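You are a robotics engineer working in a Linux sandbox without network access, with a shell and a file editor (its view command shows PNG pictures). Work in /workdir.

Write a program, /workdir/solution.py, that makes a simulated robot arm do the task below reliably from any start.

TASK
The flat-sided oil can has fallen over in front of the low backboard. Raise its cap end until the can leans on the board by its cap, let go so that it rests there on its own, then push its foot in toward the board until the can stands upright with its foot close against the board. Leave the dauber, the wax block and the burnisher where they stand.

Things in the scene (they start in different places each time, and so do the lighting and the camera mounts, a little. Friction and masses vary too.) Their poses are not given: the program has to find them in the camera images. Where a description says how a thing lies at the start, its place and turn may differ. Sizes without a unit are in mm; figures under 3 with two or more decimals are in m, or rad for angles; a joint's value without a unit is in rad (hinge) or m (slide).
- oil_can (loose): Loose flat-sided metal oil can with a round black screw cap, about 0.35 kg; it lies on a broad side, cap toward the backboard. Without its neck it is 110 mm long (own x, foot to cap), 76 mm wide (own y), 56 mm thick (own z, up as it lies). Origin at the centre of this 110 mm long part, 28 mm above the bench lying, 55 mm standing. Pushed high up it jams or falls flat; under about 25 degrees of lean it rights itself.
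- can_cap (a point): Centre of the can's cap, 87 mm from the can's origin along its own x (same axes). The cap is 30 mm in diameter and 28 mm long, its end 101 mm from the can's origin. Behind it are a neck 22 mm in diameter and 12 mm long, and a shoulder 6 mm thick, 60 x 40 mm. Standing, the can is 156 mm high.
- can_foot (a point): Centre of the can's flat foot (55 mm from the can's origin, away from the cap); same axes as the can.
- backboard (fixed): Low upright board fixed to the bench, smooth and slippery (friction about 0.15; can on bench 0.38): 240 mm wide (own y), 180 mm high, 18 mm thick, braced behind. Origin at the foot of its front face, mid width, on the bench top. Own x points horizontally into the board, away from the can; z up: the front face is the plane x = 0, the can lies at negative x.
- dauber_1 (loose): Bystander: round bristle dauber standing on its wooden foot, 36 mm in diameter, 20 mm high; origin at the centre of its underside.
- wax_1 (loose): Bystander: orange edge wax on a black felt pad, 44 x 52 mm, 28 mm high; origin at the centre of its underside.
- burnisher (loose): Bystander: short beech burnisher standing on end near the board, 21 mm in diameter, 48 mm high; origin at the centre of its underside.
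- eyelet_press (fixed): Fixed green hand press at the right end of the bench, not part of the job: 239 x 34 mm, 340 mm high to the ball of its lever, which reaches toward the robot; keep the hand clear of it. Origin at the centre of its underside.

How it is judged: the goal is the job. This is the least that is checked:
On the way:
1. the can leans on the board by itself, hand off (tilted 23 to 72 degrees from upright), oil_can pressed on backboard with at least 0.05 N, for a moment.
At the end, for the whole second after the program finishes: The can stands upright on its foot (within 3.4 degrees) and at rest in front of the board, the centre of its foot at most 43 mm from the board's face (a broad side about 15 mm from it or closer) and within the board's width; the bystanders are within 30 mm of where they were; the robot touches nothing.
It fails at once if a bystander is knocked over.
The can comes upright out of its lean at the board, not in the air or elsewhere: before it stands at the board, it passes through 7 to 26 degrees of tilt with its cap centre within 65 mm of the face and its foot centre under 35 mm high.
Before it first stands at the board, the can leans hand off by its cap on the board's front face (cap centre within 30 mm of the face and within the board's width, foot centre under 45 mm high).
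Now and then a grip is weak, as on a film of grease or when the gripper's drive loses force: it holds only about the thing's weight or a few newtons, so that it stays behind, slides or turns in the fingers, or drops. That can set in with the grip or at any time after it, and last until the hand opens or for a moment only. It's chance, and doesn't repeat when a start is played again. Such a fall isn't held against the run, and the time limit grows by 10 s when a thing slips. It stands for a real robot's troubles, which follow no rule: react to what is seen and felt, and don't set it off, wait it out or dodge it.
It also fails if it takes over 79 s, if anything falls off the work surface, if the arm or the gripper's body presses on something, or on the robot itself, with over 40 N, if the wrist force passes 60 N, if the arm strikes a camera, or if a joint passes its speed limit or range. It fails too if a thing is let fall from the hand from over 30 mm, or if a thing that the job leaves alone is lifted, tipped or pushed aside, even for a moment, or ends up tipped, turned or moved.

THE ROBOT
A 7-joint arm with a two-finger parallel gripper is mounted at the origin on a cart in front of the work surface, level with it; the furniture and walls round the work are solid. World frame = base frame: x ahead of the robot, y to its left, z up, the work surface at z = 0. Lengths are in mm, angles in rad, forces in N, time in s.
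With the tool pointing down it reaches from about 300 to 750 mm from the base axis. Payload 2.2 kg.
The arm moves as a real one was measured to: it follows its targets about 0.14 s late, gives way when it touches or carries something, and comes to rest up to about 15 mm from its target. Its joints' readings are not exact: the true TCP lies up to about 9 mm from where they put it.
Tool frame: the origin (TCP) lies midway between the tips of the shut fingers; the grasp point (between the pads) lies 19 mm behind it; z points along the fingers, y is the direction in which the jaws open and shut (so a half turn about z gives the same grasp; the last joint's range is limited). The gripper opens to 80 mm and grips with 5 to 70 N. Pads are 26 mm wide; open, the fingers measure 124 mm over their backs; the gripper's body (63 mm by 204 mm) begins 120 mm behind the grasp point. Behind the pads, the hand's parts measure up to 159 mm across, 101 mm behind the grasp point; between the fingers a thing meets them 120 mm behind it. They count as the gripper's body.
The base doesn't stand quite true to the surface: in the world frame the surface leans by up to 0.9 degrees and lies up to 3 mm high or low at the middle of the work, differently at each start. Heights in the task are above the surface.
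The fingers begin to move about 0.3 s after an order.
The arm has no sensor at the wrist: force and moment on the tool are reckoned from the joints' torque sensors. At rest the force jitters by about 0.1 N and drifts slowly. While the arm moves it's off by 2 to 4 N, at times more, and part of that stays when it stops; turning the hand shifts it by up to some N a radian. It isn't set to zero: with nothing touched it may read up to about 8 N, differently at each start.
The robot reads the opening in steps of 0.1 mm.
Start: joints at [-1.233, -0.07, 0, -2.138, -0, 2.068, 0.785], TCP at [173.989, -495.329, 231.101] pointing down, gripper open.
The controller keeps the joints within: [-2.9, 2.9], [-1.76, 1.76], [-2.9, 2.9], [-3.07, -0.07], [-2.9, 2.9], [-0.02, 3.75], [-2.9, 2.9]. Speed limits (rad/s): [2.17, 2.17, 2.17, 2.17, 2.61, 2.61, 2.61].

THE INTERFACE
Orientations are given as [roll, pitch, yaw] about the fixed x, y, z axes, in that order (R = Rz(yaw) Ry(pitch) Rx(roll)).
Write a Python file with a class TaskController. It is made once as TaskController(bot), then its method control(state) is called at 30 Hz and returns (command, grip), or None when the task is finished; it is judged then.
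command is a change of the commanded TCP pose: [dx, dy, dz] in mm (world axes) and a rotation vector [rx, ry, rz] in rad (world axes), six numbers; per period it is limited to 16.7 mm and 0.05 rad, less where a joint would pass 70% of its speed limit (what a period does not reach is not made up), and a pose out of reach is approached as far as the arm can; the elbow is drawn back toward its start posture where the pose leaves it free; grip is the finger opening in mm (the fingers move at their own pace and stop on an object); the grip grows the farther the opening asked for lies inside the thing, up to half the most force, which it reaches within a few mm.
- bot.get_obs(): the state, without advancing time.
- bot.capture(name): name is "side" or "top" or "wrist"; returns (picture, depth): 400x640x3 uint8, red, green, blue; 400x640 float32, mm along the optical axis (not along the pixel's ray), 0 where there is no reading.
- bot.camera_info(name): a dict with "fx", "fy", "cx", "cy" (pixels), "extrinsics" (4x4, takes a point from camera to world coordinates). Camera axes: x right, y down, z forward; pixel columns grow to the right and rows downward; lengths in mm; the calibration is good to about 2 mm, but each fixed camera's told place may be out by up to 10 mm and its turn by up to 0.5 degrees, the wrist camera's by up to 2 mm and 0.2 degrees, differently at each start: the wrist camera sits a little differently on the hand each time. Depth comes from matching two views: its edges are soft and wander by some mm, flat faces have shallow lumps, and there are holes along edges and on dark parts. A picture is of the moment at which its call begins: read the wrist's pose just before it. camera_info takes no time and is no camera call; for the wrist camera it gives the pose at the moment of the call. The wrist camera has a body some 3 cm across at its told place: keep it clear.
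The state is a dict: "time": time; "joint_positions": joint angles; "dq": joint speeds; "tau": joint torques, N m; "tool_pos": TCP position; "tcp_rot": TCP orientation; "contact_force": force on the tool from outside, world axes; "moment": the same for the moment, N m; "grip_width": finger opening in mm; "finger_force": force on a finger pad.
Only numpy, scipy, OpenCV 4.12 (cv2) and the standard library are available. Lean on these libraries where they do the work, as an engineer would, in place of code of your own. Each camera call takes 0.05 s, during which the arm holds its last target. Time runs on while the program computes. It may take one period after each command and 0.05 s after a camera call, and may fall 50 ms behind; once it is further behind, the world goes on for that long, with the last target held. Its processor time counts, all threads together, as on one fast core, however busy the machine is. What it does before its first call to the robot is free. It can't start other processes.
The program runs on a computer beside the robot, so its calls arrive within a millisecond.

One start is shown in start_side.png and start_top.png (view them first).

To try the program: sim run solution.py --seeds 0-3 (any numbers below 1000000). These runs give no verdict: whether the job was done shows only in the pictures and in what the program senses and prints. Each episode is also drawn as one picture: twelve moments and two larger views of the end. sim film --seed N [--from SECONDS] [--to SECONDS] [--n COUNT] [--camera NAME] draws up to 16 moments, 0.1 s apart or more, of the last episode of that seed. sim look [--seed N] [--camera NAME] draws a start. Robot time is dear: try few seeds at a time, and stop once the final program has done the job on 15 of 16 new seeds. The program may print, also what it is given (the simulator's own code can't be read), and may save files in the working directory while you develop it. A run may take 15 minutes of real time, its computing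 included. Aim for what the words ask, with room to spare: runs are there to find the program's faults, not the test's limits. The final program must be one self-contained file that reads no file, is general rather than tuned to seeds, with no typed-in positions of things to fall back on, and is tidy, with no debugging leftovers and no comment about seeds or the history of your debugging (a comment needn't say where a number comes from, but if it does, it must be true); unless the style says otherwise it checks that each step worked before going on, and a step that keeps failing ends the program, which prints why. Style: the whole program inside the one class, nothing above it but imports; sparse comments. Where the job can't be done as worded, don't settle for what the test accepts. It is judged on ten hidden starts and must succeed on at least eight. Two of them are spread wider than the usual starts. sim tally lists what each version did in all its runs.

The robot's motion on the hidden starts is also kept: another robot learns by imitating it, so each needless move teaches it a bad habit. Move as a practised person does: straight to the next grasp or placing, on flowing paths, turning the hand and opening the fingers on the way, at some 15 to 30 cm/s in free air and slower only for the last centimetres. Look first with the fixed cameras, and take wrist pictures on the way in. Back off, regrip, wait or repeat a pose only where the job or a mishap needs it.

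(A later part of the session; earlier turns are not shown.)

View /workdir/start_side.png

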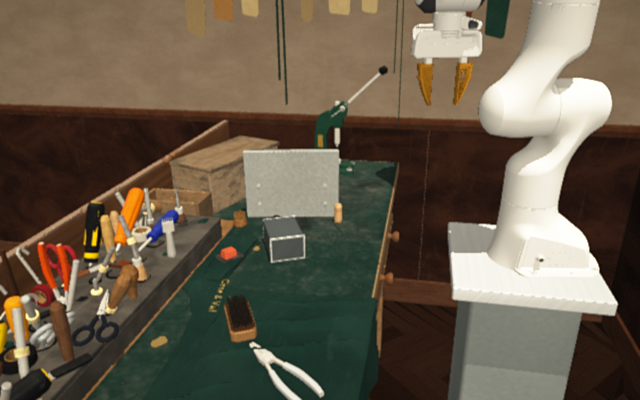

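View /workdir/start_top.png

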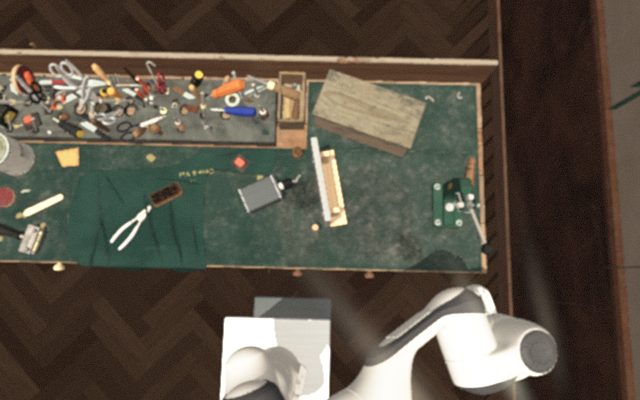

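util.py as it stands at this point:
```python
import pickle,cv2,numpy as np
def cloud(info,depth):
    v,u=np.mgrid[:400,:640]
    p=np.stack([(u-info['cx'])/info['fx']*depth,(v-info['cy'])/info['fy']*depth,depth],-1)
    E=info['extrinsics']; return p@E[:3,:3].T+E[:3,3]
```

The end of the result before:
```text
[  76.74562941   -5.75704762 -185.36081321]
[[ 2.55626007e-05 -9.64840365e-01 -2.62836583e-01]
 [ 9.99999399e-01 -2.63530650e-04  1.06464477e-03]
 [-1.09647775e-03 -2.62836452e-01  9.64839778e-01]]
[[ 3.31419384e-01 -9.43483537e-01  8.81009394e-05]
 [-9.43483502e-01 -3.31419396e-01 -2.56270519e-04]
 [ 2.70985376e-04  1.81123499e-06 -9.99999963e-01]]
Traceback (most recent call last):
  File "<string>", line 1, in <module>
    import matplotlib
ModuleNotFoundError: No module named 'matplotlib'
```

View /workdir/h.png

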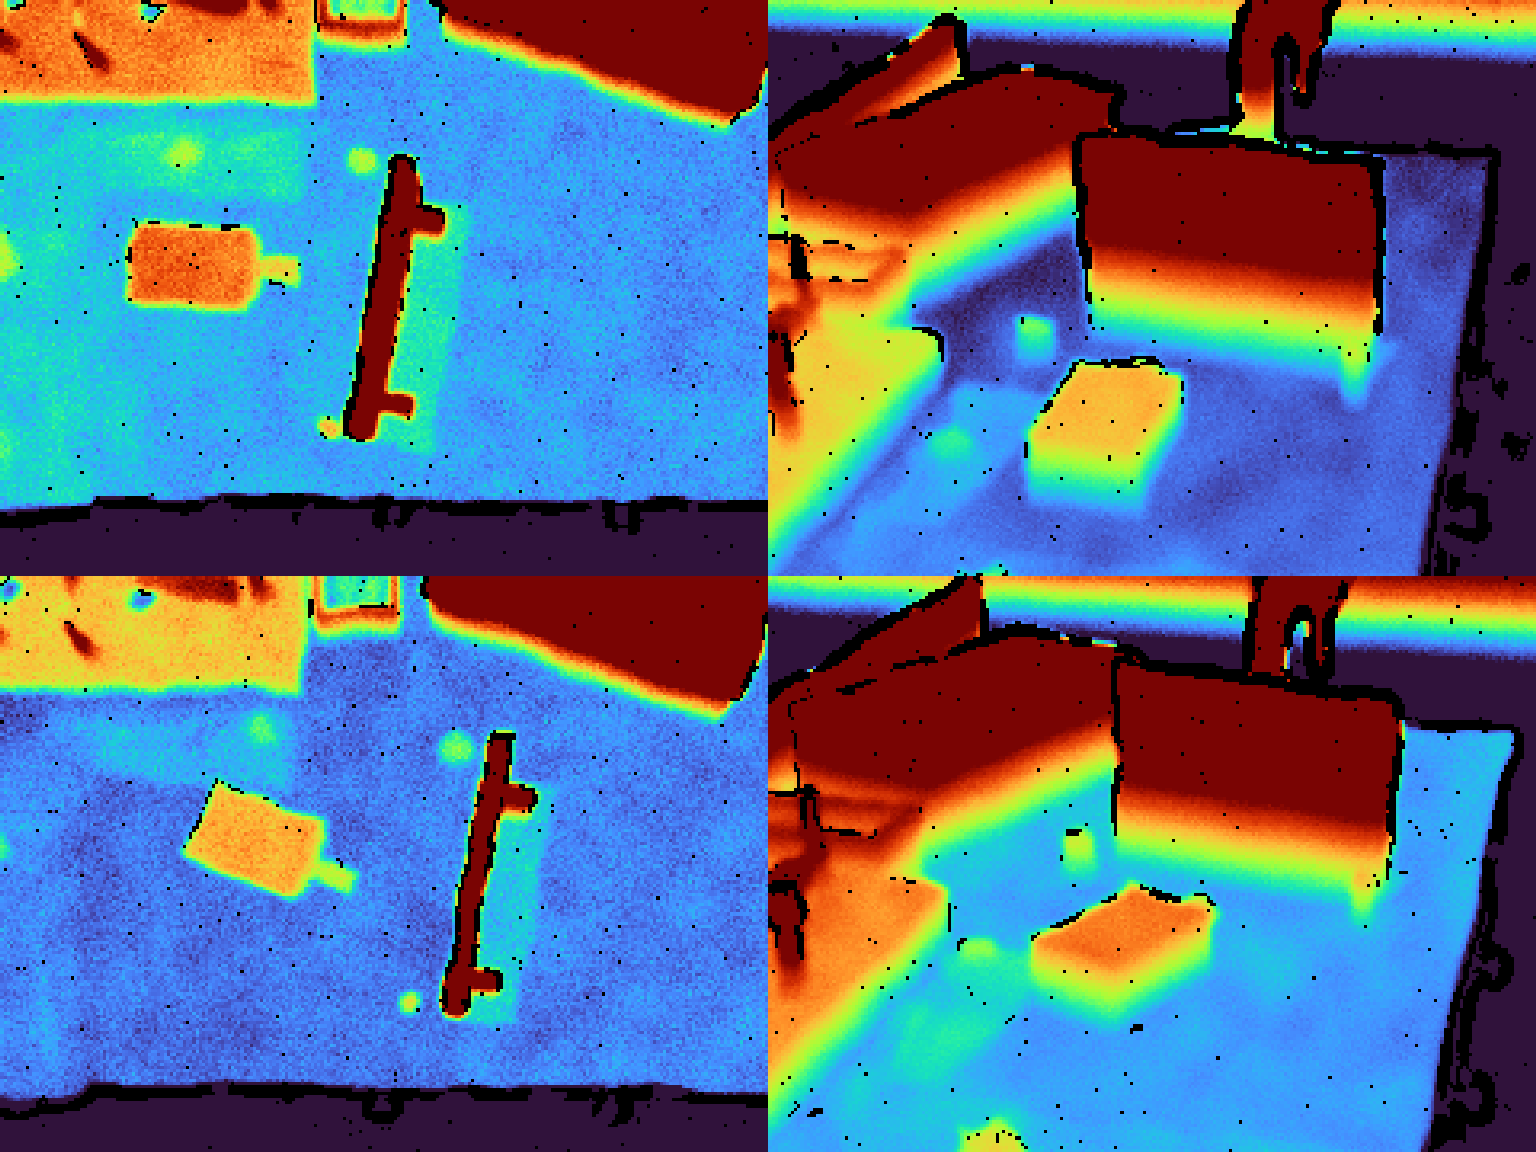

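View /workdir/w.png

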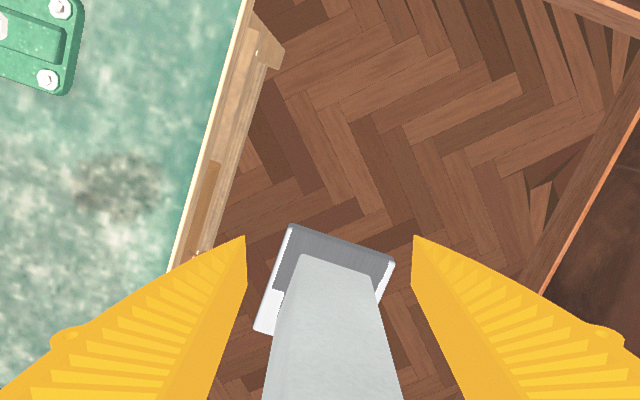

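```bash
cd /workdir; cat > f.py <<'E'
from util import *
from scipy.spatial.transform import Rotation as R
d=pickle.load(open(f'data/s0.pkl','rb'))
st=d['st'];Rt=R.from_euler('xyz',st['tcp_rot']).as_matrix()
i,im,dp=d['wrist'];P=(cloud(i,dp)-st['tool_pos'])@Rt
print('min depth',dp[dp>0].min())
m=(dp>0)&(dp<260)
Q=P[m]
for z in range(4,-100,-6):
    q=Q[(abs(Q[:,2]-z)<2)&(Q[:,1]>0)];q2=Q[(abs(Q[:,2]-z)<2)&(Q[:,1]<0)]
    if len(q)>5 and len(q2)>5: print(z,len(q),np.percentile(q[:,0],[2,50,98]).round(1),np.percentile(q[:,1],[2,98]).round(1),np.percentile(q2[:,1],[2,98]).round(1))
cv2.imwrite('a.png',np.hstack([cv2.resize(d['side'][1][0:120,390:510],None,fx=6,fy=6,interpolation=cv2.INTER_CUBIC)[...,::-1]]))
i,im,dp=d['top'];P=cloud(i,dp)
for x in range(300,900,25):
    m=(abs(P[...,0]-x)<12)&(P[...,1]>-20)&(P[...,1]<350)&(dp>0);print(x,P[m][:,2].max().round(),np.median(P[m][:,2]).round(),end=' | ')
    m=(abs(P[...,0]-x)<12)&(P[...,1]>-750)&(P[...,1]<-250)&(dp>0);print(P[m][:,2].max().round())
m=(dp>0)&(P[...,2]>200)&(P[...,0]>330);print(P[m].min(0),P[m].max(0))
i,im,dp=d['side'];P=cloud(i,dp);print('ball',P[68:73,381:386].reshape(-1,3).round()[::4])
E
python3 f.py
```

View /workdir/a.png

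```text
min depth 90.07589
4 16 [-32.1  -4.7   6.7] [41.5 74.3] [-75.9 -41.7]
-2 38 [-31.    0.9  10.2] [40.1 89.8] [-87.2 -41. ]
-8 141 [-22.4   3.9  11.1] [39.3 75.8] [-68.6 -40.3]
-14 183 [-24.1   4.3  11. ] [39.  79.9] [-68.9 -40.1]
-20 246 [-17.6   6.3  10.7] [39.  69.7] [-72.5 -40.3]
-26 343 [-14.1   7.1  10.7] [39.1 60.4] [-64.1 -40.4]
-32 350 [-13.3   7.5  10.8] [39.1 61.8] [-63.8 -40.3]
-38 405 [-16.8   7.5  10.6] [39.  63.6] [-75.  -40.1]
-44 469 [-13.4   7.3  10.9] [39.1 70.8] [-65.9 -40. ]
-50 529 [-15.8   7.9  10.8] [39.  66.1] [-73.4 -40.2]
-56 683 [-12.6   8.6  11.1] [39.  67.9] [-74.  -40.2]
-62 794 [-12.6   9.   11.1] [39.  68.9] [-76.8 -40.1]
-68 977 [-13.2   9.   11.2] [39. 71.] [-72.4 -40.2]
-74 1146 [-12.4   9.3  11.2] [39.1 72.3] [-74.2 -40.2]
-80 1395 [-11.2   9.6  11.2] [39.  75.9] [-77.1 -40.3]
-86 1590 [-7.8  9.7 11.2] [39.1 77.1] [-78.2 -40.2]
-92 1614 [-2.8  9.9 11.3] [39.3 74.7] [-75.9 -39.9]
-98 1796 [ 2.2  9.9 11.3] [39.1 73.3] [-76.8 -40.1]
300 17.0 -4.0 | 7.0
325 20.0 6.0 | 8.0
350 23.0 5.0 | 336.0
375 53.0 6.0 | 336.0
400 32.0 6.0 | 271.0
425 27.0 6.0 | 259.0
450 23.0 6.0 | 233.0
475 19.0 6.0 | 221.0
500 68.0 10.0 | 227.0
525 68.0 31.0 | 210.0
550 69.0 18.0 | 196.0
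575 58.0 7.0 | 165.0
600 22.0 6.0 | 50.0
625 38.0 11.0 | 26.0
650 37.0 12.0 | 23.0
675 22.0 7.0 | 132.0
700 73.0 41.0 | 134.0
725 115.0 56.0 | 135.0
750 106.0 57.0 | 135.0
775 113.0 60.0 | 135.0
800 122.0 59.0 | 133.0
825 159.0 60.0 | 132.0
850 177.0 67.0 | 131.0
875 168.0 62.0 | 116.0
[ 348.66406351 -994.23531815  200.01370311] [ 827.1178453  -491.44891468  336.25596401]
ball [[  406. -1032.   268.]
 [  389. -1026.   269.]
 [  393. -1028.   265.]
 [  396. -1009.   263.]
 [  227.  1065.   553.]
 [  227.  1065.   553.]
 [  227.  1065.   553.]]
```

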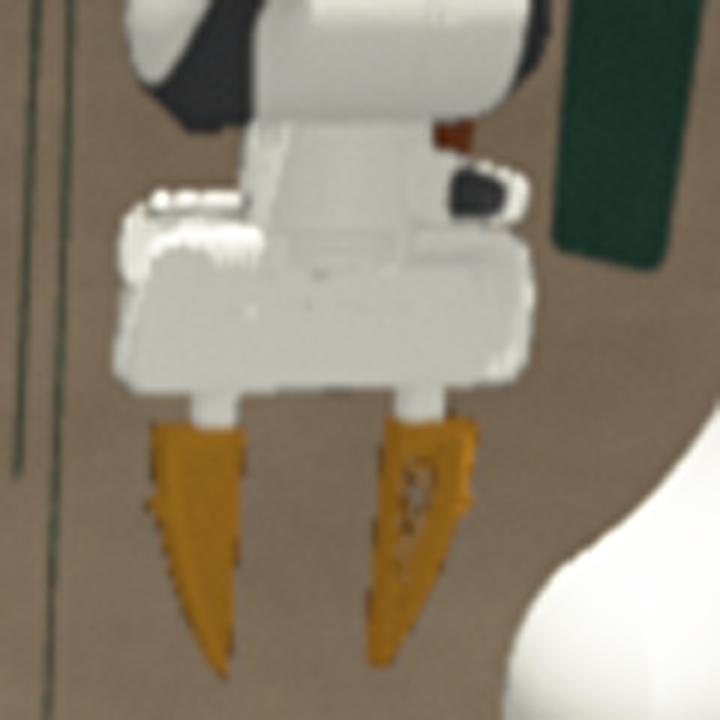

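```bash
cd /workdir; cat > solution.py <<'E'
from collections import deque

import cv2
import numpy as np
from scipy.interpolate import CubicSpline
from scipy.optimize import least_squares
from scipy.spatial import cKDTree
from scipy.spatial.transform import Rotation


class TaskController:
    """Leans the oil can on the backboard by its cap, then pushes its foot in until it stands.

    Things are placed in the bench frame (the world frame, levelled on the bench top).
    A can pose is [cap centre x, y, z, heading, tilt from upright].
    A hand pose is [TCP x, y, z, heading, tilt of the fingers from straight down toward the heading].
    """

    DT = 1 / 30
    LAG = 0.14
    UP = np.array([0.0, 0.0, 1.0])

    CAP_TO_FOOT, HALF_THICK, CAP_RADIUS, CAP_HALF = 142.0, 28.0, 15.0, 14.0
    BOARD_HALF, BOARD_HEIGHT, BOARD_THICK = 120.0, 180.0, 18.0
    PAD_HALF = 13.0

    LEAN = np.radians(42)
    PUSH_TILT = np.radians(15)
    GRASP_DEPTH = 14.0
    OPEN, SHUT, PUSH_OPEN = 58.0, 18.0, 46.0
    FORCE_LIMIT = 25.0
    TRIES = 4

    def __init__(self, bot):
        self.bot = bot
        self.bench_rot, self.bench_z = np.eye(3), 0.0
        self.grip = 80.0
        self.job = self.run()

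    def control(self, state):
        self.state = state
        try:
            return next(self.job, None)
        except RuntimeError as error:
            print(f"stopped: {error}")
            return None

    # ---------- geometry ----------

    @staticmethod
    def flat(heading):
        return np.array([np.cos(heading), np.sin(heading), 0.0])

    @staticmethod
    def near_angle(angle, reference, period=2 * np.pi):
        return reference + (angle - reference + period / 2) % period - period / 2

    def to_world(self, point):
        return (point + self.bench_z * self.UP) @ self.bench_rot

    def to_bench(self, points):
        return points @ self.bench_rot.T - self.bench_z * self.UP

    def board_axes(self):
        return np.array([self.flat(self.board_heading), self.flat(self.board_heading + np.pi / 2), self.UP])

    def to_board(self, points):
        return (points - self.board_origin) @ self.board_axes().T

    def from_board(self, point):
        return self.board_origin + np.asarray(point) @ self.board_axes()

    def can_axes(self, can):
        ahead, sin, cos = self.flat(can[3]), np.sin(can[4]), np.cos(can[4])
        return np.array([sin * ahead + cos * self.UP, self.flat(can[3] + np.pi / 2), sin * self.UP - cos * ahead])

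    def hand_axes(self, hand):
        ahead, sin, cos = self.flat(hand[3]), np.sin(hand[4]), np.cos(hand[4])
        return np.array([-cos * ahead - sin * self.UP, self.flat(hand[3] + np.pi / 2), sin * ahead - cos * self.UP])

    def foot(self, can):
        return can[:3] - self.CAP_TO_FOOT * self.can_axes(can)[0]

    def cap_height(self, tilt):
        return self.CAP_TO_FOOT * np.cos(tilt) + self.HALF_THICK * abs(np.sin(tilt))

    def cap_reach(self, tilt):
        return self.CAP_HALF * np.sin(tilt) + self.CAP_RADIUS * np.cos(tilt)

    def can_distance(self, can, points):
        """Signed distance from points to the can's surface."""
        p = (points - can[:3]) @ self.can_axes(can).T
        along, wide, thick = p[:, 0] + self.CAP_TO_FOOT, abs(p[:, 1]), abs(p[:, 2])
        radial = np.hypot(wide, thick)
        parts = ((abs(along - 55) - 55, wide - 38, thick - 28), (abs(along - 110) - 6, wide - 30, thick - 20),
                 (abs(along - 122) - 12, radial - 11), (abs(along - 142) - 14, radial - 15))
        return np.min([np.linalg.norm(np.maximum(q, 0), axis=0) + np.minimum(np.max(q, axis=0), 0)
                       for q in map(np.array, parts)], axis=0)

    # ---------- perception ----------

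    def cloud(self, camera, step):
        """World points of one depth picture, without the fingers and the smear along depth edges."""
        state, info = self.bot.get_obs(), self.bot.camera_info(camera)
        depth = self.bot.capture(camera)[1]
        valid = depth > 0
        if camera == "wrist":
            kernel = np.ones((3, 3), np.uint8)
            spread = cv2.dilate(depth, kernel) - cv2.erode(np.where(valid, depth, np.float32(1e4)), kernel)
            valid &= spread < 0.025 * depth
        row, col = (step * index for index in np.nonzero(valid[::step, ::step]))
        rays = np.c_[(col - info["cx"]) / info["fx"], (row - info["cy"]) / info["fy"], np.ones(len(row))]
        pose = np.asarray(info["extrinsics"])
        points = (rays * depth[row, col, None]) @ pose[:3, :3].T + pose[:3, 3]
        tool = (points - state["tool_pos"]) @ Rotation.from_euler("xyz", state["tcp_rot"]).as_matrix()
        side = abs(tool[:, 1]) - state["grip_width"] / 2
        return points[~((abs(tool[:, 0]) < 18) & (side > -4) & (side < 50) & (tool[:, 2] < 6))]

    @staticmethod
    def thin(points, count):
        return points[np.linspace(0, len(points) - 1, min(count, len(points))).astype(int)]

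    def fit_plane(self, inputs, values):
        design = np.c_[inputs, np.ones(len(values))]
        fit = np.r_[np.zeros(design.shape[1] - 1), np.median(values)]
        for scale in (8, 4, 2, 2, 1.5, 1.5):
            weight = 1 / (1 + ((design @ fit - values) / scale) ** 2)
            fit = np.linalg.lstsq(design * weight[:, None], values * weight, rcond=None)[0]
        return fit

    def level_bench(self, points):
        points = self.thin(points, 3000)
        a, b, c = self.fit_plane(points[:, :2], points[:, 2])
        normal = np.array([-a, -b, 1]) / np.linalg.norm([a, b, 1])
        self.bench_rot = Rotation.from_rotvec(np.cross(normal, self.UP)).as_matrix()
        self.bench_z = c * normal[2]

    @staticmethod
    def blobs(points, cell=5.0):
        """Groups of points that hang together seen from above."""
        if len(points) == 0:
            return []
        index = ((points[:, :2] - points[:, :2].min(0)) / cell).astype(int)
        grid = np.zeros(index.max(0) + 1, np.uint8)
        grid[tuple(index.T)] = 1
        labels = cv2.connectedComponents(grid)[1][tuple(index.T)]
        return [points[labels == k] for k in np.nonzero(np.bincount(labels) >= 60)[0]]

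    def best_rectangle(self, points, length, width, name):
        """Centre and long direction of the blob whose outline is nearest to the given size."""
        found = []
        for blob in self.blobs(points):
            centre, (a, b), angle = cv2.minAreaRect(blob[:, :2].astype(np.float32))
            misfit = abs(max(a, b) - length) + abs(min(a, b) - width)
            found.append((misfit, centre, np.radians(angle + (90 if b > a else 0))))
        if not found or min(found)[0] > 50:
            raise RuntimeError(f"the {name} is not to be seen")
        _, centre, direction = min(found)
        return np.r_[centre, 0.0], direction

    def survey(self):
        """Finds bench, board, can and bystanders with the top camera."""
        points = self.cloud("top", 1)
        points = points[(points[:, 0] > 250) & (np.hypot(points[:, 0], points[:, 1]) < 850) & (points[:, 2] > -30)]
        self.level_bench(points[points[:, 2] < 30])
        points = self.to_bench(points)
        height = points[:, 2]
        board, along = self.best_rectangle(points[abs(height - self.BOARD_HEIGHT) < 15],
                                           2 * self.BOARD_HALF, self.BOARD_THICK, "backboard")
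        nearby = np.linalg.norm(points - board, axis=1) < 450
        centre, heading = self.best_rectangle(points[nearby & (abs(height - 56) < 7)], 113, 76, "oil can")
        toward = np.arctan2(*(board - centre)[1::-1])
        self.board_heading = self.near_angle(self.near_angle(along + np.pi / 2, toward, np.pi), self.ref[3] + np.pi)
        self.board_origin = board - self.flat(self.board_heading) * self.BOARD_THICK / 2
        heading = self.near_angle(heading, self.board_heading, np.pi)
        self.can = np.r_[centre + 86 * self.flat(heading) + self.HALF_THICK * self.UP, heading, np.pi / 2]
        others = points[nearby & (height > 16) & (height < 150)]
        others = others[(self.can_distance(self.can, others) > 15) & (self.to_board(others)[:, 0] < -12)]
        self.obstacles = self.to_board(others)[:, :2]

    def fit_board(self, points, gate):
        local = self.to_board(points)
        face = local[(abs(local[:, 0]) < gate) & (abs(local[:, 1]) < 95) & (local[:, 2] > 55) & (local[:, 2] < 168)]
        if len(face) > 100 and np.ptp(face[:, 1]) > 100:
            face = self.thin(face, 1500)
            slope, offset = self.fit_plane(face[:, 1], face[:, 0])
            self.board_origin = self.from_board([offset, 0, 0])
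            self.board_heading -= np.arctan(slope)

    def fit_can(self, points, guess, held=False):
        """Fits the can's shape to points. Unless it is held, it rests on the bench."""
        def pose(x):
            return x if held else np.r_[x[:2], self.cap_height(x[3]), x[2:]]

        start = guess if held else np.delete(guess, 2)
        scale = np.r_[np.ones(len(start) - 2), 0.01, 0.01]
        x = start
        for gate, softness in ((35, 4.0), (8, 1.5)):
            near = self.thin(points[self.can_distance(pose(x), points) < gate], 500)
            if len(near) < 80:
                return guess, 0
            x = least_squares(lambda x: np.r_[self.can_distance(pose(x), near), 0.05 * (x - start) / scale], x,
                              x_scale=scale, loss="soft_l1", f_scale=softness, max_nfev=10, ftol=1e-3).x
        return pose(x), int(np.sum(abs(self.can_distance(pose(x), points)) < 3))
E
cat > t1.py <<'E'
from util import *
import solution,time
class Bot:
    def __init__(s,d): s.d=d
    def get_obs(s): return s.d['st']
    def camera_info(s,n): return s.d[n][0]
    def capture(s,n): return s.d[n][1:]
for k in range(16):
    d=pickle.load(open(f'data/s{k}.pkl','rb'));c=solution.TaskController(Bot(d));c.ref=np.array([0,0,0,np.radians(-250),0])
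    t=time.process_time();c.survey();t=time.process_time()-t
    o=c.obstacles
    print(k,round(t,3),c.board_origin.round(),np.degrees(c.board_heading).round(),c.can[:3].round(),np.degrees(c.can[3]-c.board_heading).round(),c.to_board(c.can[:3]).round(),c.to_board(c.foot(c.can)).round(), 'obs',o[(abs(o[:,0])<250)][:,1].__abs__().min().round())
E
OMP_NUM_THREADS=1 python3 t1.py
```

```text
Traceback (most recent call last):
  File "/workdir/t1.py", line 9, in <module>
    d=pickle.load(open(f'data/s{k}.pkl','rb'));c=solution.TaskController(Bot(d));c.ref=np.array([0,0,0,np.radians(-250),0])
                                                 ~~~~~~~~~~~~~~~~~~~~~~~^^^^^^^^
  File "/workdir/solution.py", line 38, in __init__
    self.job = self.run()
               ^^^^^^^^
AttributeError: 'TaskController' object has no attribute 'run'
```

```bash
cd /workdir; python3 - <<'E'
s=open('solution.py').read()
s=s.replace("import CubicSpline","import BSpline").replace("self.HALF_THICK * abs(np.sin(tilt))","self.HALF_THICK * np.sin(tilt)")
s+='''
    def look(self, first=False):
        """Takes a wrist picture, refines bench and board, and returns the points that may be the can."""
        world = self.cloud("wrist", 3)
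        local = self.to_board(self.to_bench(world))
        ahead = (local[:, 0] > -330) & (abs(local[:, 1]) < 170)
        world, local = world[ahead], local[ahead]
        bench = (local[:, 0] < -25) & (abs(local[:, 1]) < 115) & (abs(local[:, 2]) < (25 if first else 7))
        if bench.sum() > 300:
            if first:
                self.level_bench(world[bench])
            else:
                self.bench_z += np.median(local[bench, 2])
        points = self.to_bench(world)
        for gate in (30, 8) if first else (10,):
            self.fit_board(points, gate)
        local = self.to_board(points)
        return points[(local[:, 0] < -6) & (local[:, 2] > 14) & (local[:, 2] < 170)]

    def find_can(self, points):
        """Finds the can after a mishap, when it may lie, lean or stand."""
        blobs = self.blobs(points[points[:, 2] > 34])
        if not blobs:
            raise RuntimeError("the oil can is not to be seen")
        blob = max(blobs, key=len)
        ahead, left = self.flat(self.can[3]), self.flat(self.can[3] + np.pi / 2)
        cap = (np.percentile(blob @ ahead, 99.5) - 18) * ahead + np.median(blob @ left) * left
        fits = [self.fit_can(blob, np.r_[cap + self.cap_height(tilt) * self.UP, self.can[3], tilt])
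                for tilt in (np.pi / 2, self.LEAN, 0.0)]
        can, support = max(fits, key=lambda fit: fit[1])
        if support < 0.6 * len(blob):
            raise RuntimeError("the oil can is in no pose that can be worked with")
        self.can = can

    def track_can(self, points, expected):
        can, support = self.fit_can(points, expected)
        if support > max(150, 0.6 * np.sum(self.can_distance(can, points) < 40)):
            self.can = can
            return True
        return False

    def lies(self):
        return self.can[4] > np.radians(75)

    def leans(self):
        gap = -self.to_board(self.can[:3])[0] - self.cap_reach(self.can[4])
        return np.radians(24) < self.can[4] < np.radians(70) and gap < 8

    def stands(self):
        return abs(self.can[4]) < np.radians(5)

    # ---------- motion ----------

    def hand_rotation(self, hand):
        return Rotation.from_matrix(self.hand_axes(hand).T)

    def start_servo(self):
        position, rotation = np.array(self.state["tool_pos"]), Rotation.from_euler("xyz", self.state["tcp_rot"])
        back = rotation.apply([1, 0, 0])
        self.ref = np.r_[position, np.arctan2(back[1], back[0]) - np.pi, 0.0]
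        self.velocity = np.zeros(5)
        self.sent = position, rotation
        self.trim = np.zeros(6)
        self.history = deque([np.r_[self.state["time"], self.ref]], maxlen=12)

    def due_pose(self):
        """Where the reference was one arm lag ago."""
        past = np.array(self.history)
        return np.array([np.interp(self.state["time"] - self.LAG, past[:, 0], column) for column in past[:, 1:].T])

    def step(self, ref, gain=3.0):
        """One command toward the reference pose; an integrator trims out the arm's sag and friction."""
        due = self.due_pose()
        rotation = Rotation.from_euler("xyz", self.state["tcp_rot"])
        error = np.r_[due[:3] - self.state["tool_pos"], (self.hand_rotation(due) * rotation.inv()).as_rotvec()]
        limit = np.repeat([22.0, 0.08], 3)
        self.trim = np.clip(self.trim + gain * self.DT * error, -limit, limit)
        self.velocity, self.ref = (ref - self.ref) / self.DT, ref
        self.history.append(np.r_[self.state["time"], ref])
        shift = ref[:3] + self.trim[:3] - self.sent[0]
        turn = (Rotation.from_rotvec(self.trim[3:]) * self.hand_rotation(ref) * self.sent[1].inv()).as_rotvec()
        shift /= max(1, np.linalg.norm(shift) / 16)
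        turn /= max(1, np.linalg.norm(turn) / 0.049)
        self.sent = self.sent[0] + shift, Rotation.from_rotvec(turn) * self.sent[1]
        return np.r_[shift, turn], self.grip

    def hold(self, seconds, until=lambda: False, gain=3.0):
        end = self.state["time"] + seconds
        while self.state["time"] < end and not until():
            yield self.step(self.ref, gain)

    def move(self, corners, speed=250.0, end_speed=None, slow=25.0, leave=0.0, abort=lambda: False, gain=3.0):
        """Flows along a spline that rounds the corners, going on from the present motion.

        The last `slow` mm are taken at end_speed. With `leave`, it returns that far from the end, still moving.
        """
        corners = [np.r_[self.to_world(corner[:3]), corner[3:]] for corner in corners]
        pace = np.linalg.norm(self.velocity * [1, 1, 1, 150, 150])
        lead = min(0.15, 0.35 * np.linalg.norm((corners[0] - self.ref)[:3]) / max(pace, 1))
        nodes = np.array([self.ref] + [self.ref + lead * self.velocity] * int(pace > 20) + corners)
        degree = min(3, len(nodes) - 1)
        knots = np.r_[np.zeros(degree), np.linspace(0, 1, len(nodes) - degree + 1), np.ones(degree)]
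        path = BSpline(knots, nodes, degree)(np.linspace(0, 1, 200))
        length = np.r_[0, np.cumsum(np.linalg.norm(np.diff(path, axis=0) * [1, 1, 1, 150, 150], axis=1))]
        turn_rate = np.linalg.norm(np.gradient(path[:, 3:], axis=0), axis=1) / np.maximum(np.gradient(length), 1e-6)
        top = np.minimum(speed, 1.2 / np.maximum(turn_rate, 1e-6))
        done, accel = 0.0, 600.0
        while length[-1] - done > leave:
            if abort():
                return False
            left = length[-1] - done
            wanted = min(np.interp(done, length, top), np.sqrt(accel * left))
            if end_speed:
                wanted = min(wanted, np.sqrt(end_speed ** 2 + accel * max(left - slow, 0)))
            pace = np.clip(wanted, pace - 2 * accel * self.DT, pace + accel * self.DT)
            done = min(done + pace * self.DT, length[-1])
            yield self.step(np.array([np.interp(done, length, column) for column in path.T]), gain)
        return True

    def here(self):
        return np.r_[self.to_bench(self.ref[:3]), self.ref[3:]]

    def backed(self, hand, distance):
        return np.r_[hand[:3] - distance * self.hand_axes(hand)[2], hand[3:]]

    def force(self):
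        return np.array(self.state["contact_force"])

    def overload(self):
        return np.linalg.norm(self.force() - self.rest_force) > self.FORCE_LIMIT

    # ---------- the job ----------

    def grasp_pose(self):
        """On the cap from above, tilted back as far as the hand's body needs to clear the board."""
        heading, skew = self.can[3], self.can[3] - self.board_heading
        room = -self.to_board(self.can[:3])[0]
        for tilt in np.radians(np.arange(12, 25, 2)):
            if room - (32 * np.cos(tilt) - 125 * np.sin(tilt)) * np.cos(skew) - 102 * abs(np.sin(skew)) > 22:
                break
        finger_reach = self.GRASP_DEPTH * np.sin(tilt) + self.PAD_HALF * np.cos(tilt) + 32 * abs(np.sin(skew))
        setback = np.clip(finger_reach + 4 - room, 1, 5)
        centre = np.r_[self.can[:2], self.HALF_THICK] - setback * self.flat(heading)
        return self.backed(np.r_[centre, heading, tilt], -self.GRASP_DEPTH)

    def lean_path(self, side):
        """Can poses from lying to leaning on the board at the given place, the foot on the bench throughout."""
        goal = self.from_board([-self.cap_reach(self.LEAN), side, 0])
        poses = []
        for share in np.linspace(0, 1, 9)[1:]:
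            turned = np.sin(share * np.pi / 2)
            tilt = np.pi / 2 + turned * (self.LEAN - np.pi / 2)
            place = self.can[:2] + share ** 1.3 * (goal[:2] - self.can[:2])
            heading = self.can[3] + turned * (self.board_heading - self.can[3])
            poses.append(np.r_[place, self.cap_height(tilt), heading, tilt])
        return poses

    def choose_side(self):
        """The place along the board that the can reaches with the least sideways drag, clear of the bystanders."""
        natural = self.to_board((self.can[:3] + self.foot(self.can)) / 2)[1]
        tree = cKDTree(np.r_[self.obstacles, [[0, 1000]]])

        def cost(side):
            axis = np.array([point for can in self.lean_path(side) for point in (can[:3], self.foot(can))])
            return abs(side - natural) + 5 * max(0, 80 - tree.query(self.to_board(axis)[:, :2])[0].min())

        return min(np.arange(-45, 46, 5), key=cost)

    def carry(self, can, grip_offset, tilt_offset):
        """The hand pose that puts the held can at the given pose."""
        hand = np.r_[can[:4], tilt_offset - can[4]]
        hand[:3] -= grip_offset @ self.hand_axes(hand)
        return hand

    def lost(self):
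        return self.state["grip_width"] < 2 * self.CAP_RADIUS - 9 or self.overload()

    def approach(self):
        """From the start, over the board and down toward the cap, with a wrist picture on the way."""
        grasp = self.grasp_pose()
        above = self.backed(grasp, 235)
        self.grip = self.OPEN
        midway = (self.here() + above) / 2
        midway[3] += 0.1 * (above[3] - self.ref[3])
        yield from self.move([midway, above, self.backed(grasp, 190), grasp], speed=300, leave=115)
        points = self.look(first=True)
        if not self.track_can(points[points[:, 2] > 34], self.can):
            self.find_can(points)

    def grasp(self):
        grasp = self.grasp_pose()
        self.rest_force = self.force()
        if not (yield from self.move([self.backed(grasp, 60), self.backed(grasp, 30), grasp],
                                     end_speed=70, abort=self.overload)):
            return False
        self.grip = self.SHUT
        yield from self.hold(1.5, lambda: self.state["finger_force"] > 12 or self.lost())
        return abs(self.state["grip_width"] - 2 * self.CAP_RADIUS) < 5

    def raise_can(self):
        """Swings the gripped can up and draws it in until its cap meets the board."""
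        hand, side = self.here(), self.choose_side()
        grip_offset = self.hand_axes(hand) @ (np.r_[self.can[:2], self.HALF_THICK] - hand[:3])
        tilt_offset = hand[4] + np.pi / 2
        path = [self.carry(can, grip_offset, tilt_offset) for can in self.lean_path(side)]
        if not (yield from self.move(path, speed=170, end_speed=50, leave=30, abort=self.lost)):
            return False

        position, due = self.state["tool_pos"], self.due_pose()
        axes = Rotation.from_euler("xyz", self.state["tcp_rot"]).as_matrix().T
        points = self.look()
        position = self.to_bench(position)
        expected = np.r_[position + grip_offset @ axes, due[3], tilt_offset - due[4]]
        can, support = self.fit_can(points, expected, held=True)
        if support < 150:
            return False
        self.can = can
        grip_offset = axes @ (can[:3] - position)
        tilt = np.clip(can[4] - (path[-1][4] - due[4]), self.LEAN - 0.1, self.LEAN + 0.07)
        cap = self.from_board([-self.cap_reach(tilt), side, self.cap_height(tilt) - 1])
        goal = np.r_[cap, self.board_heading, tilt]
        hand = self.carry(goal, grip_offset, path[-1][4] + tilt)
        if not (yield from self.move([hand], speed=170, end_speed=50, abort=self.lost)):
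            return False
        self.can = goal
        return not self.lost()

    def push_pose(self, distance, height):
        """The fingertips' leading edge at a distance from the board and a height, in line with the can's foot."""
        edge = self.from_board([-distance, self.to_board(self.foot(self.can))[1], height])
        hand = np.r_[edge, self.board_heading, self.PUSH_TILT]
        hand[:3] += self.PAD_HALF * self.hand_axes(hand)[0]
        return hand

    def push_point(self):
        """Distance from the board and height of a point on the can's back, just above the foot."""
        axes = self.can_axes(self.can)
        point = self.to_board(self.foot(self.can) + self.HALF_THICK * axes[2] + 8 * axes[0])
        return -point[0], max(point[2], 17)

    def let_go(self):
        """Opens, draws back over the can toward its foot and sees on the way whether it stays leaning."""
        self.grip = self.PUSH_OPEN
        yield from self.hold(1.5, lambda: self.state["grip_width"] > 37, gain=0)
        hand, (distance, height) = self.here(), self.push_point()
        clear = self.backed(hand, 50) + [0, 0, 8, 0, 0]
        over = self.push_pose(distance + 5, height + 110)
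        over[4] = 0.5 * hand[4] + 0.5 * self.PUSH_TILT
        behind = self.push_pose(distance + 25, height)
        yield from self.move([self.backed(hand, 25), clear, over, behind], leave=150)
        return self.track_can(self.look(), self.can)

    def push_foot(self):
        """Comes down behind the foot and pushes it in, sinking with it as the can comes upright."""
        distance, height = self.push_point()
        stop = 2 * self.HALF_THICK + 1
        corners = [self.push_pose(distance + 28, height + 70), self.push_pose(distance + 25, height + 5),
                   self.push_pose(distance + 12, height), self.push_pose(distance, height)]
        yield from self.move(corners, end_speed=70, slow=15, leave=3)
        self.rest_force = self.force()
        yield from self.move([self.push_pose(stop, 17)], speed=75, end_speed=40, slow=12, abort=self.overload)
        yield from self.hold(0.2, self.overload, gain=0)
        hand = self.here()
        away = -self.flat(self.board_heading)
        yield from self.move([hand + np.r_[25 * away, 0, 0], hand + np.r_[45 * away + 75 * self.UP, 0, 0.15]], speed=200)
        cap = self.from_board([-self.HALF_THICK, self.to_board(hand[:3])[1], self.CAP_TO_FOOT])
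        return self.track_can(self.look(), np.r_[cap, self.board_heading, 0.0])

    def recover(self):
        """Opens, rises to where the wrist camera sees the whole can, and finds it again."""
        self.grip = self.OPEN
        yield from self.hold(1.0, lambda: self.state["grip_width"] > 37, gain=0)
        hand = self.here()
        x, y, _ = self.to_board(self.can[:3])
        view = np.r_[self.from_board([min(x, -30) - 60, y, 185]), hand[3], np.radians(12)]
        yield from self.move([self.backed(hand, 50) + [0, 0, 10, 0, 0], view])
        yield from self.hold(self.LAG)
        self.find_can(self.look())

    def run(self):
        self.start_servo()
        self.survey()
        yield from self.approach()
        leaned = False
        for _ in range(self.TRIES):
            if self.lies():
                if not ((yield from self.grasp()) and (yield from self.raise_can()) and (yield from self.let_go())):
                    print("the can did not come to lean as planned; looking for it")
                    yield from self.recover()
                    if self.lies():
                        continue
            leaned = leaned or self.leans()
            if not leaned:
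                raise RuntimeError("the can neither lies on the bench nor leans on the board")
            if not (yield from self.push_foot()):
                print("the can is not where it was pushed; looking for it")
                yield from self.recover()
            gap = -self.to_board(self.foot(self.can))[0] - self.HALF_THICK
            if self.stands() and gap < 10:
                print(f"the can stands {gap:.0f} mm from the board")
                return
        raise RuntimeError(f"the can does not stand at the board after {self.TRIES} tries")
'''
open('solution.py','w').write(s)
E
OMP_NUM_THREADS=1 python3 t1.py
cat > mkdbg.py <<'E'
s=open('solution.py').read().replace('class TaskController:','class Base:')
s+='''
import pickle, time, os
class TaskController(Base):
    def __init__(s,bot):
        super().__init__(bot); s.log=[]; s.pics=[]
        cap=bot.capture
        class B:
            get_obs=staticmethod(bot.get_obs); camera_info=staticmethod(bot.camera_info)
            @staticmethod
            def capture(n):
                st=bot.get_obs(); i=bot.camera_info(n); r=cap(n); s.pics.append((n,st,i)+tuple(r)); return r
        s.bot=B
    def desc(s,c): return f"cap {s.to_board(c[:3]).round(1)} foot {s.to_board(s.foot(c)).round(1)} skew {np.degrees(c[3]-s.board_heading):.1f} tilt {np.degrees(c[4]):.1f}"
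    def survey(s):
        super().survey(); s.tag=f"{s.board_origin[0]:.0f}_{-s.board_origin[1]:.0f}"; print('TAG',s.tag,s.board_origin.round(1),np.degrees(s.board_heading).round(1),s.desc(s.can))
    def look(s,first=False):
        o,h,z=s.board_origin.copy(),s.board_heading,s.to_world(s.board_origin)[2]
        p=super().look(first); print(f"t={s.state['time']:.2f} look: board d={-s.to_board(o)[0]:.1f} dh={np.degrees(s.board_heading-h):.1f} dz={s.to_world(s.board_origin)[2]-z:.1f} n={len(p)}"); return p
    def fit_can(s,p,g,held=False):
        c,n=super().fit_can(p,g,held); print('   fit',s.desc(c),n,'/',int((s.can_distance(c,p)<40).sum()),'dcap',((c-g)[:3]@s.board_axes().T).round(1),np.degrees(c-g)[3:].round(1)); return c,n
    def control(s,st):
        r=super().control(st)
        g=s.job; names=[]
        while g is not None and hasattr(g,'gi_code'): names.append(g.gi_code.co_name); g=g.gi_yieldfrom
        s.log.append(dict(st,ref=s.ref.copy(),due=s.due_pose(),trim=s.trim.copy(),ph='/'.join(names[1:]),b=s.to_board(s.to_bench(st['tool_pos'])),ax=s.board_axes(),grip=s.grip))
        if r is None: pickle.dump((s.log,s.pics),open(f'data/run_{s.tag}.pkl','wb'))
        return r
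'''
open('dbg.py','w').write(s)
E
cat > show.py <<'E'
import pickle,sys,numpy as np
np.set_printoptions(suppress=True,linewidth=200,precision=1,floatmode='fixed')
L,_=pickle.load(open(f'data/run_{sys.argv[1]}.pkl','rb'));n=int(sys.argv[2]);t0=float(sys.argv[3]) if len(sys.argv)>3 else 0;t1=float(sys.argv[4]) if len(sys.argv)>4 else 99
for l in L[::n]:
  if t0<=l['time']<=t1:
    A=l['ax'];print(f"{l['time']:.2f} {l['ph']:16s}",l['b'],'err',A@(l['tool_pos']-l['due'][:3]),'trim',A@l['trim'][:3],np.degrees(l['trim'][3:]),'F',A@l['contact_force'],f"w {l['grip_width']:.1f} ff {l['finger_force']:.1f}")
Q=np.array([l['joint_positions'] for l in L]);np.set_printoptions(precision=2);print(Q.min(0),Q.max(0))
E
```

```text
0 0.054 [486. -45.   0.] -100.0 [524.  47.  28.] 7.0 [-97.  22.  28.] [-237.    5.   28.] obs 2.0
1 0.031 [ 493. -111.    0.] -97.0 [487.  -4.  28.] -17.0 [-106.  -18.   28.] [-242.   23.   28.] obs 103.0
2 0.032 [ 495. -182.    0.] -82.0 [458. -66.  28.] -12.0 [-119.  -21.   28.] [-258.    8.   28.] obs 103.0
3 0.032 [547. -46.   0.] -71.0 [498.  54.  28.] -6.0 [-111.  -13.   28.] [-252.    1.   28.] obs 84.0
4 0.044 [ 516. -127.    0.] -97.0 [505. -20.  28.] -16.0 [-105.  -23.   28.] [-242.   17.   28.] obs 90.0
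5 0.026 [ 448. -131.    0.] -93.0 [416.  -5.  28.] -16.0 [-124.  -38.   28.] [-261.    1.   28.] obs 105.0
6 0.026 [ 510. -249.    0.] -87.0 [ 506. -163.   28.] -5.0 [-87.   1.  28.] [-228.   13.   28.] obs 99.0
7 0.029 [514. -83.   0.] -94.0 [550.  29.  28.] 15.0 [-115.   28.   28.] [-252.   -9.   28.] obs 70.0
8 0.028 [516. -78.   0.] -75.0 [485.   8.  28.] -4.0 [-90.  -8.  28.] [-232.    2.   28.] obs 105.0
9 0.03 [ 476. -135.    0.] -99.0 [490. -21.  28.] -11.0 [-115.   -5.   28.] [-255.   23.   28.] obs 75.0
10 0.027 [481. -55.   0.] -95.0 [495.  49.  28.] 9.0 [-105.    5.   28.] [-245.  -17.   28.] obs 5.0
11 0.033 [ 557. -163.    0.] -76.0 [564. -56.  28.] 14.0 [-102.   31.   28.] [-240.   -2.   28.] obs 101.0
12 0.036 [ 465. -127.    0.] -95.0 [440. -16.  28.] -16.0 [-109.  -34.   28.] [-245.    4.   28.] obs 101.0
13 0.035 [ 529. -158.    0.] -73.0 [515. -60.  28.] 8.0 [-98.  16.  28.] [-239.   -5.   28.] obs 103.0
14 0.035 [ 488. -179.    0.] -92.0 [479. -57.  28.] -16.0 [-121.  -12.   28.] [-258.   27.   28.] obs 110.0
15 0.033 [451. -12.   0.] -99.0 [443.  95.  28.] -7.0 [-105.  -24.   28.] [-246.   -6.   28.] obs 1.0
```

```bash
cd /workdir; python3 - <<'E'
s=open('solution.py').read()
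s=s.replace('''        others = others[(self.can_distance(self.can, others) > 15) & (self.to_board(others)[:, 0] < -12)]
        self.obstacles = self.to_board(others)[:, :2]
''','''        others = self.to_board(others[self.can_distance(self.can, others) > 15])[:, :2]
        self.obstacles = others[others[:, 0] < np.where(abs(others[:, 1]) < 90, -35, -15)]
''')
open('solution.py','w').write(s)
E
python3 t1.py | awk '{print $NF}' | xargs
cat > t2.py <<'E'
from util import *
import solution,time
from scipy.spatial.transform import Rotation as R
exec(open('t1.py').read().split('for k')[0])
def box(c,h): return np.array(np.meshgrid(*[np.linspace(a-b,a+b,5) for a,b in zip(c,h)])).reshape(3,-1).T
H=np.vstack([box((0,0,-20),(13,45,20)),box((0,0,-80),(13,70,40)),box((0,0,-175),(32,102,36)),box((77,0,-185),(15,15,15))])
for k in range(16):
    d=pickle.load(open(f'data/s{k}.pkl','rb'));c=solution.TaskController(Bot(d));c.state=dict(d['st']);c.start_servo();c.survey()
    c.look=lambda first=0:np.zeros((1,3));c.track_can=lambda *a:True
    cl=[];lv=[];T=[]
    import itertools
    for cmd in itertools.chain(c.approach(),c.grasp()):
        if c.grip==c.SHUT: break
        c.state['time']+=1/30;p=c.due_pose();c.state['tool_pos']=p[:3];c.state['tcp_rot']=c.hand_rotation(p).as_euler('xyz')
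        W=c.ref[:3]+H@c.hand_axes(c.ref);B=c.to_board(c.to_bench(W))
        cl.append(np.linalg.norm(np.maximum(abs(B-[9,0,90])-[9,120,90],0),axis=1).min());lv.append(np.linalg.norm(W-[360,-500,325],axis=1).min());T.append(np.r_[c.ref[:3],np.degrees(c.ref[3:]),np.linalg.norm(c.velocity[:3])])
    print(k,round(c.state['time'],2),'board',round(min(cl)),np.argmin(cl),'lever',round(min(lv)),np.degrees(c.ref[4]),c.choose_side())
print(np.array(T)[::6].round())
E
python3 t2.py
```

```text
95.0 103.0 103.0 84.0 97.0 105.0 99.0 70.0 105.0 75.0 93.0 101.0 101.0 103.0 110.0 91.0
0 4.1 board 54 70 lever 90 12.000000000000002 15
1 3.83 board 55 63 lever 89 12.000000000000002 0
2 3.8 board 56 56 lever 90 12.000000000000002 -5
3 4.17 board 55 65 lever 90 12.000000000000002 -5
4 3.87 board 54 63 lever 89 12.000000000000002 -5
5 3.77 board 58 59 lever 90 12.000000000000002 -20
6 3.77 board 52 52 lever 69 12.000000000000002 5
7 4.17 board 56 68 lever 89 12.000000000000002 5
8 4.07 board 53 66 lever 90 12.000000000000002 -5
9 3.83 board 55 61 lever 89 12.000000000000002 10
10 4.1 board 56 68 lever 90 12.000000000000002 -5
11 4.2 board 56 64 lever 77 12.000000000000002 15
12 3.77 board 55 60 lever 90 12.000000000000002 -15
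13 4.17 board 56 63 lever 85 12.000000000000002 5
14 3.73 board 54 48 lever 89 12.000000000000002 5
15 4.07 board 55 70 lever 91 12.000000000000002 -15
[[ 174. -495.  231. -251.    0.   17.]
 [ 180. -481.  232. -247.    0.  117.]
 [ 195. -449.  233. -238.    1.  218.]
 [ 215. -403.  234. -226.    2.  253.]
 [ 236. -357.  235. -214.    3.  255.]
 [ 257. -310.  236. -202.    4.  256.]
 [ 278. -263.  238. -190.    4.  258.]
 [ 299. -216.  239. -178.    5.  260.]
 [ 320. -168.  240. -167.    6.  262.]
 [ 342. -120.  241. -156.    7.  264.]
 [ 363.  -72.  241. -146.    8.  267.]
 [ 385.  -23.  240. -136.    9.  270.]
 [ 407.   27.  239. -126.   10.  273.]
 [ 430.   76.  233. -116.   11.  273.]
 [ 448.  115.  202. -108.   12.  291.]
 [ 449.  115.  143. -106.   12.  285.]
 [ 447.  107.   96. -106.   12.  203.]
 [ 445.  102.   64. -106.   12.  142.]
 [ 444.   98.   43. -106.   12.   79.]
 [ 443.   95.   29. -106.   12.   70.]
 [ 442.   93.   19. -106.   12.   25.]]
```

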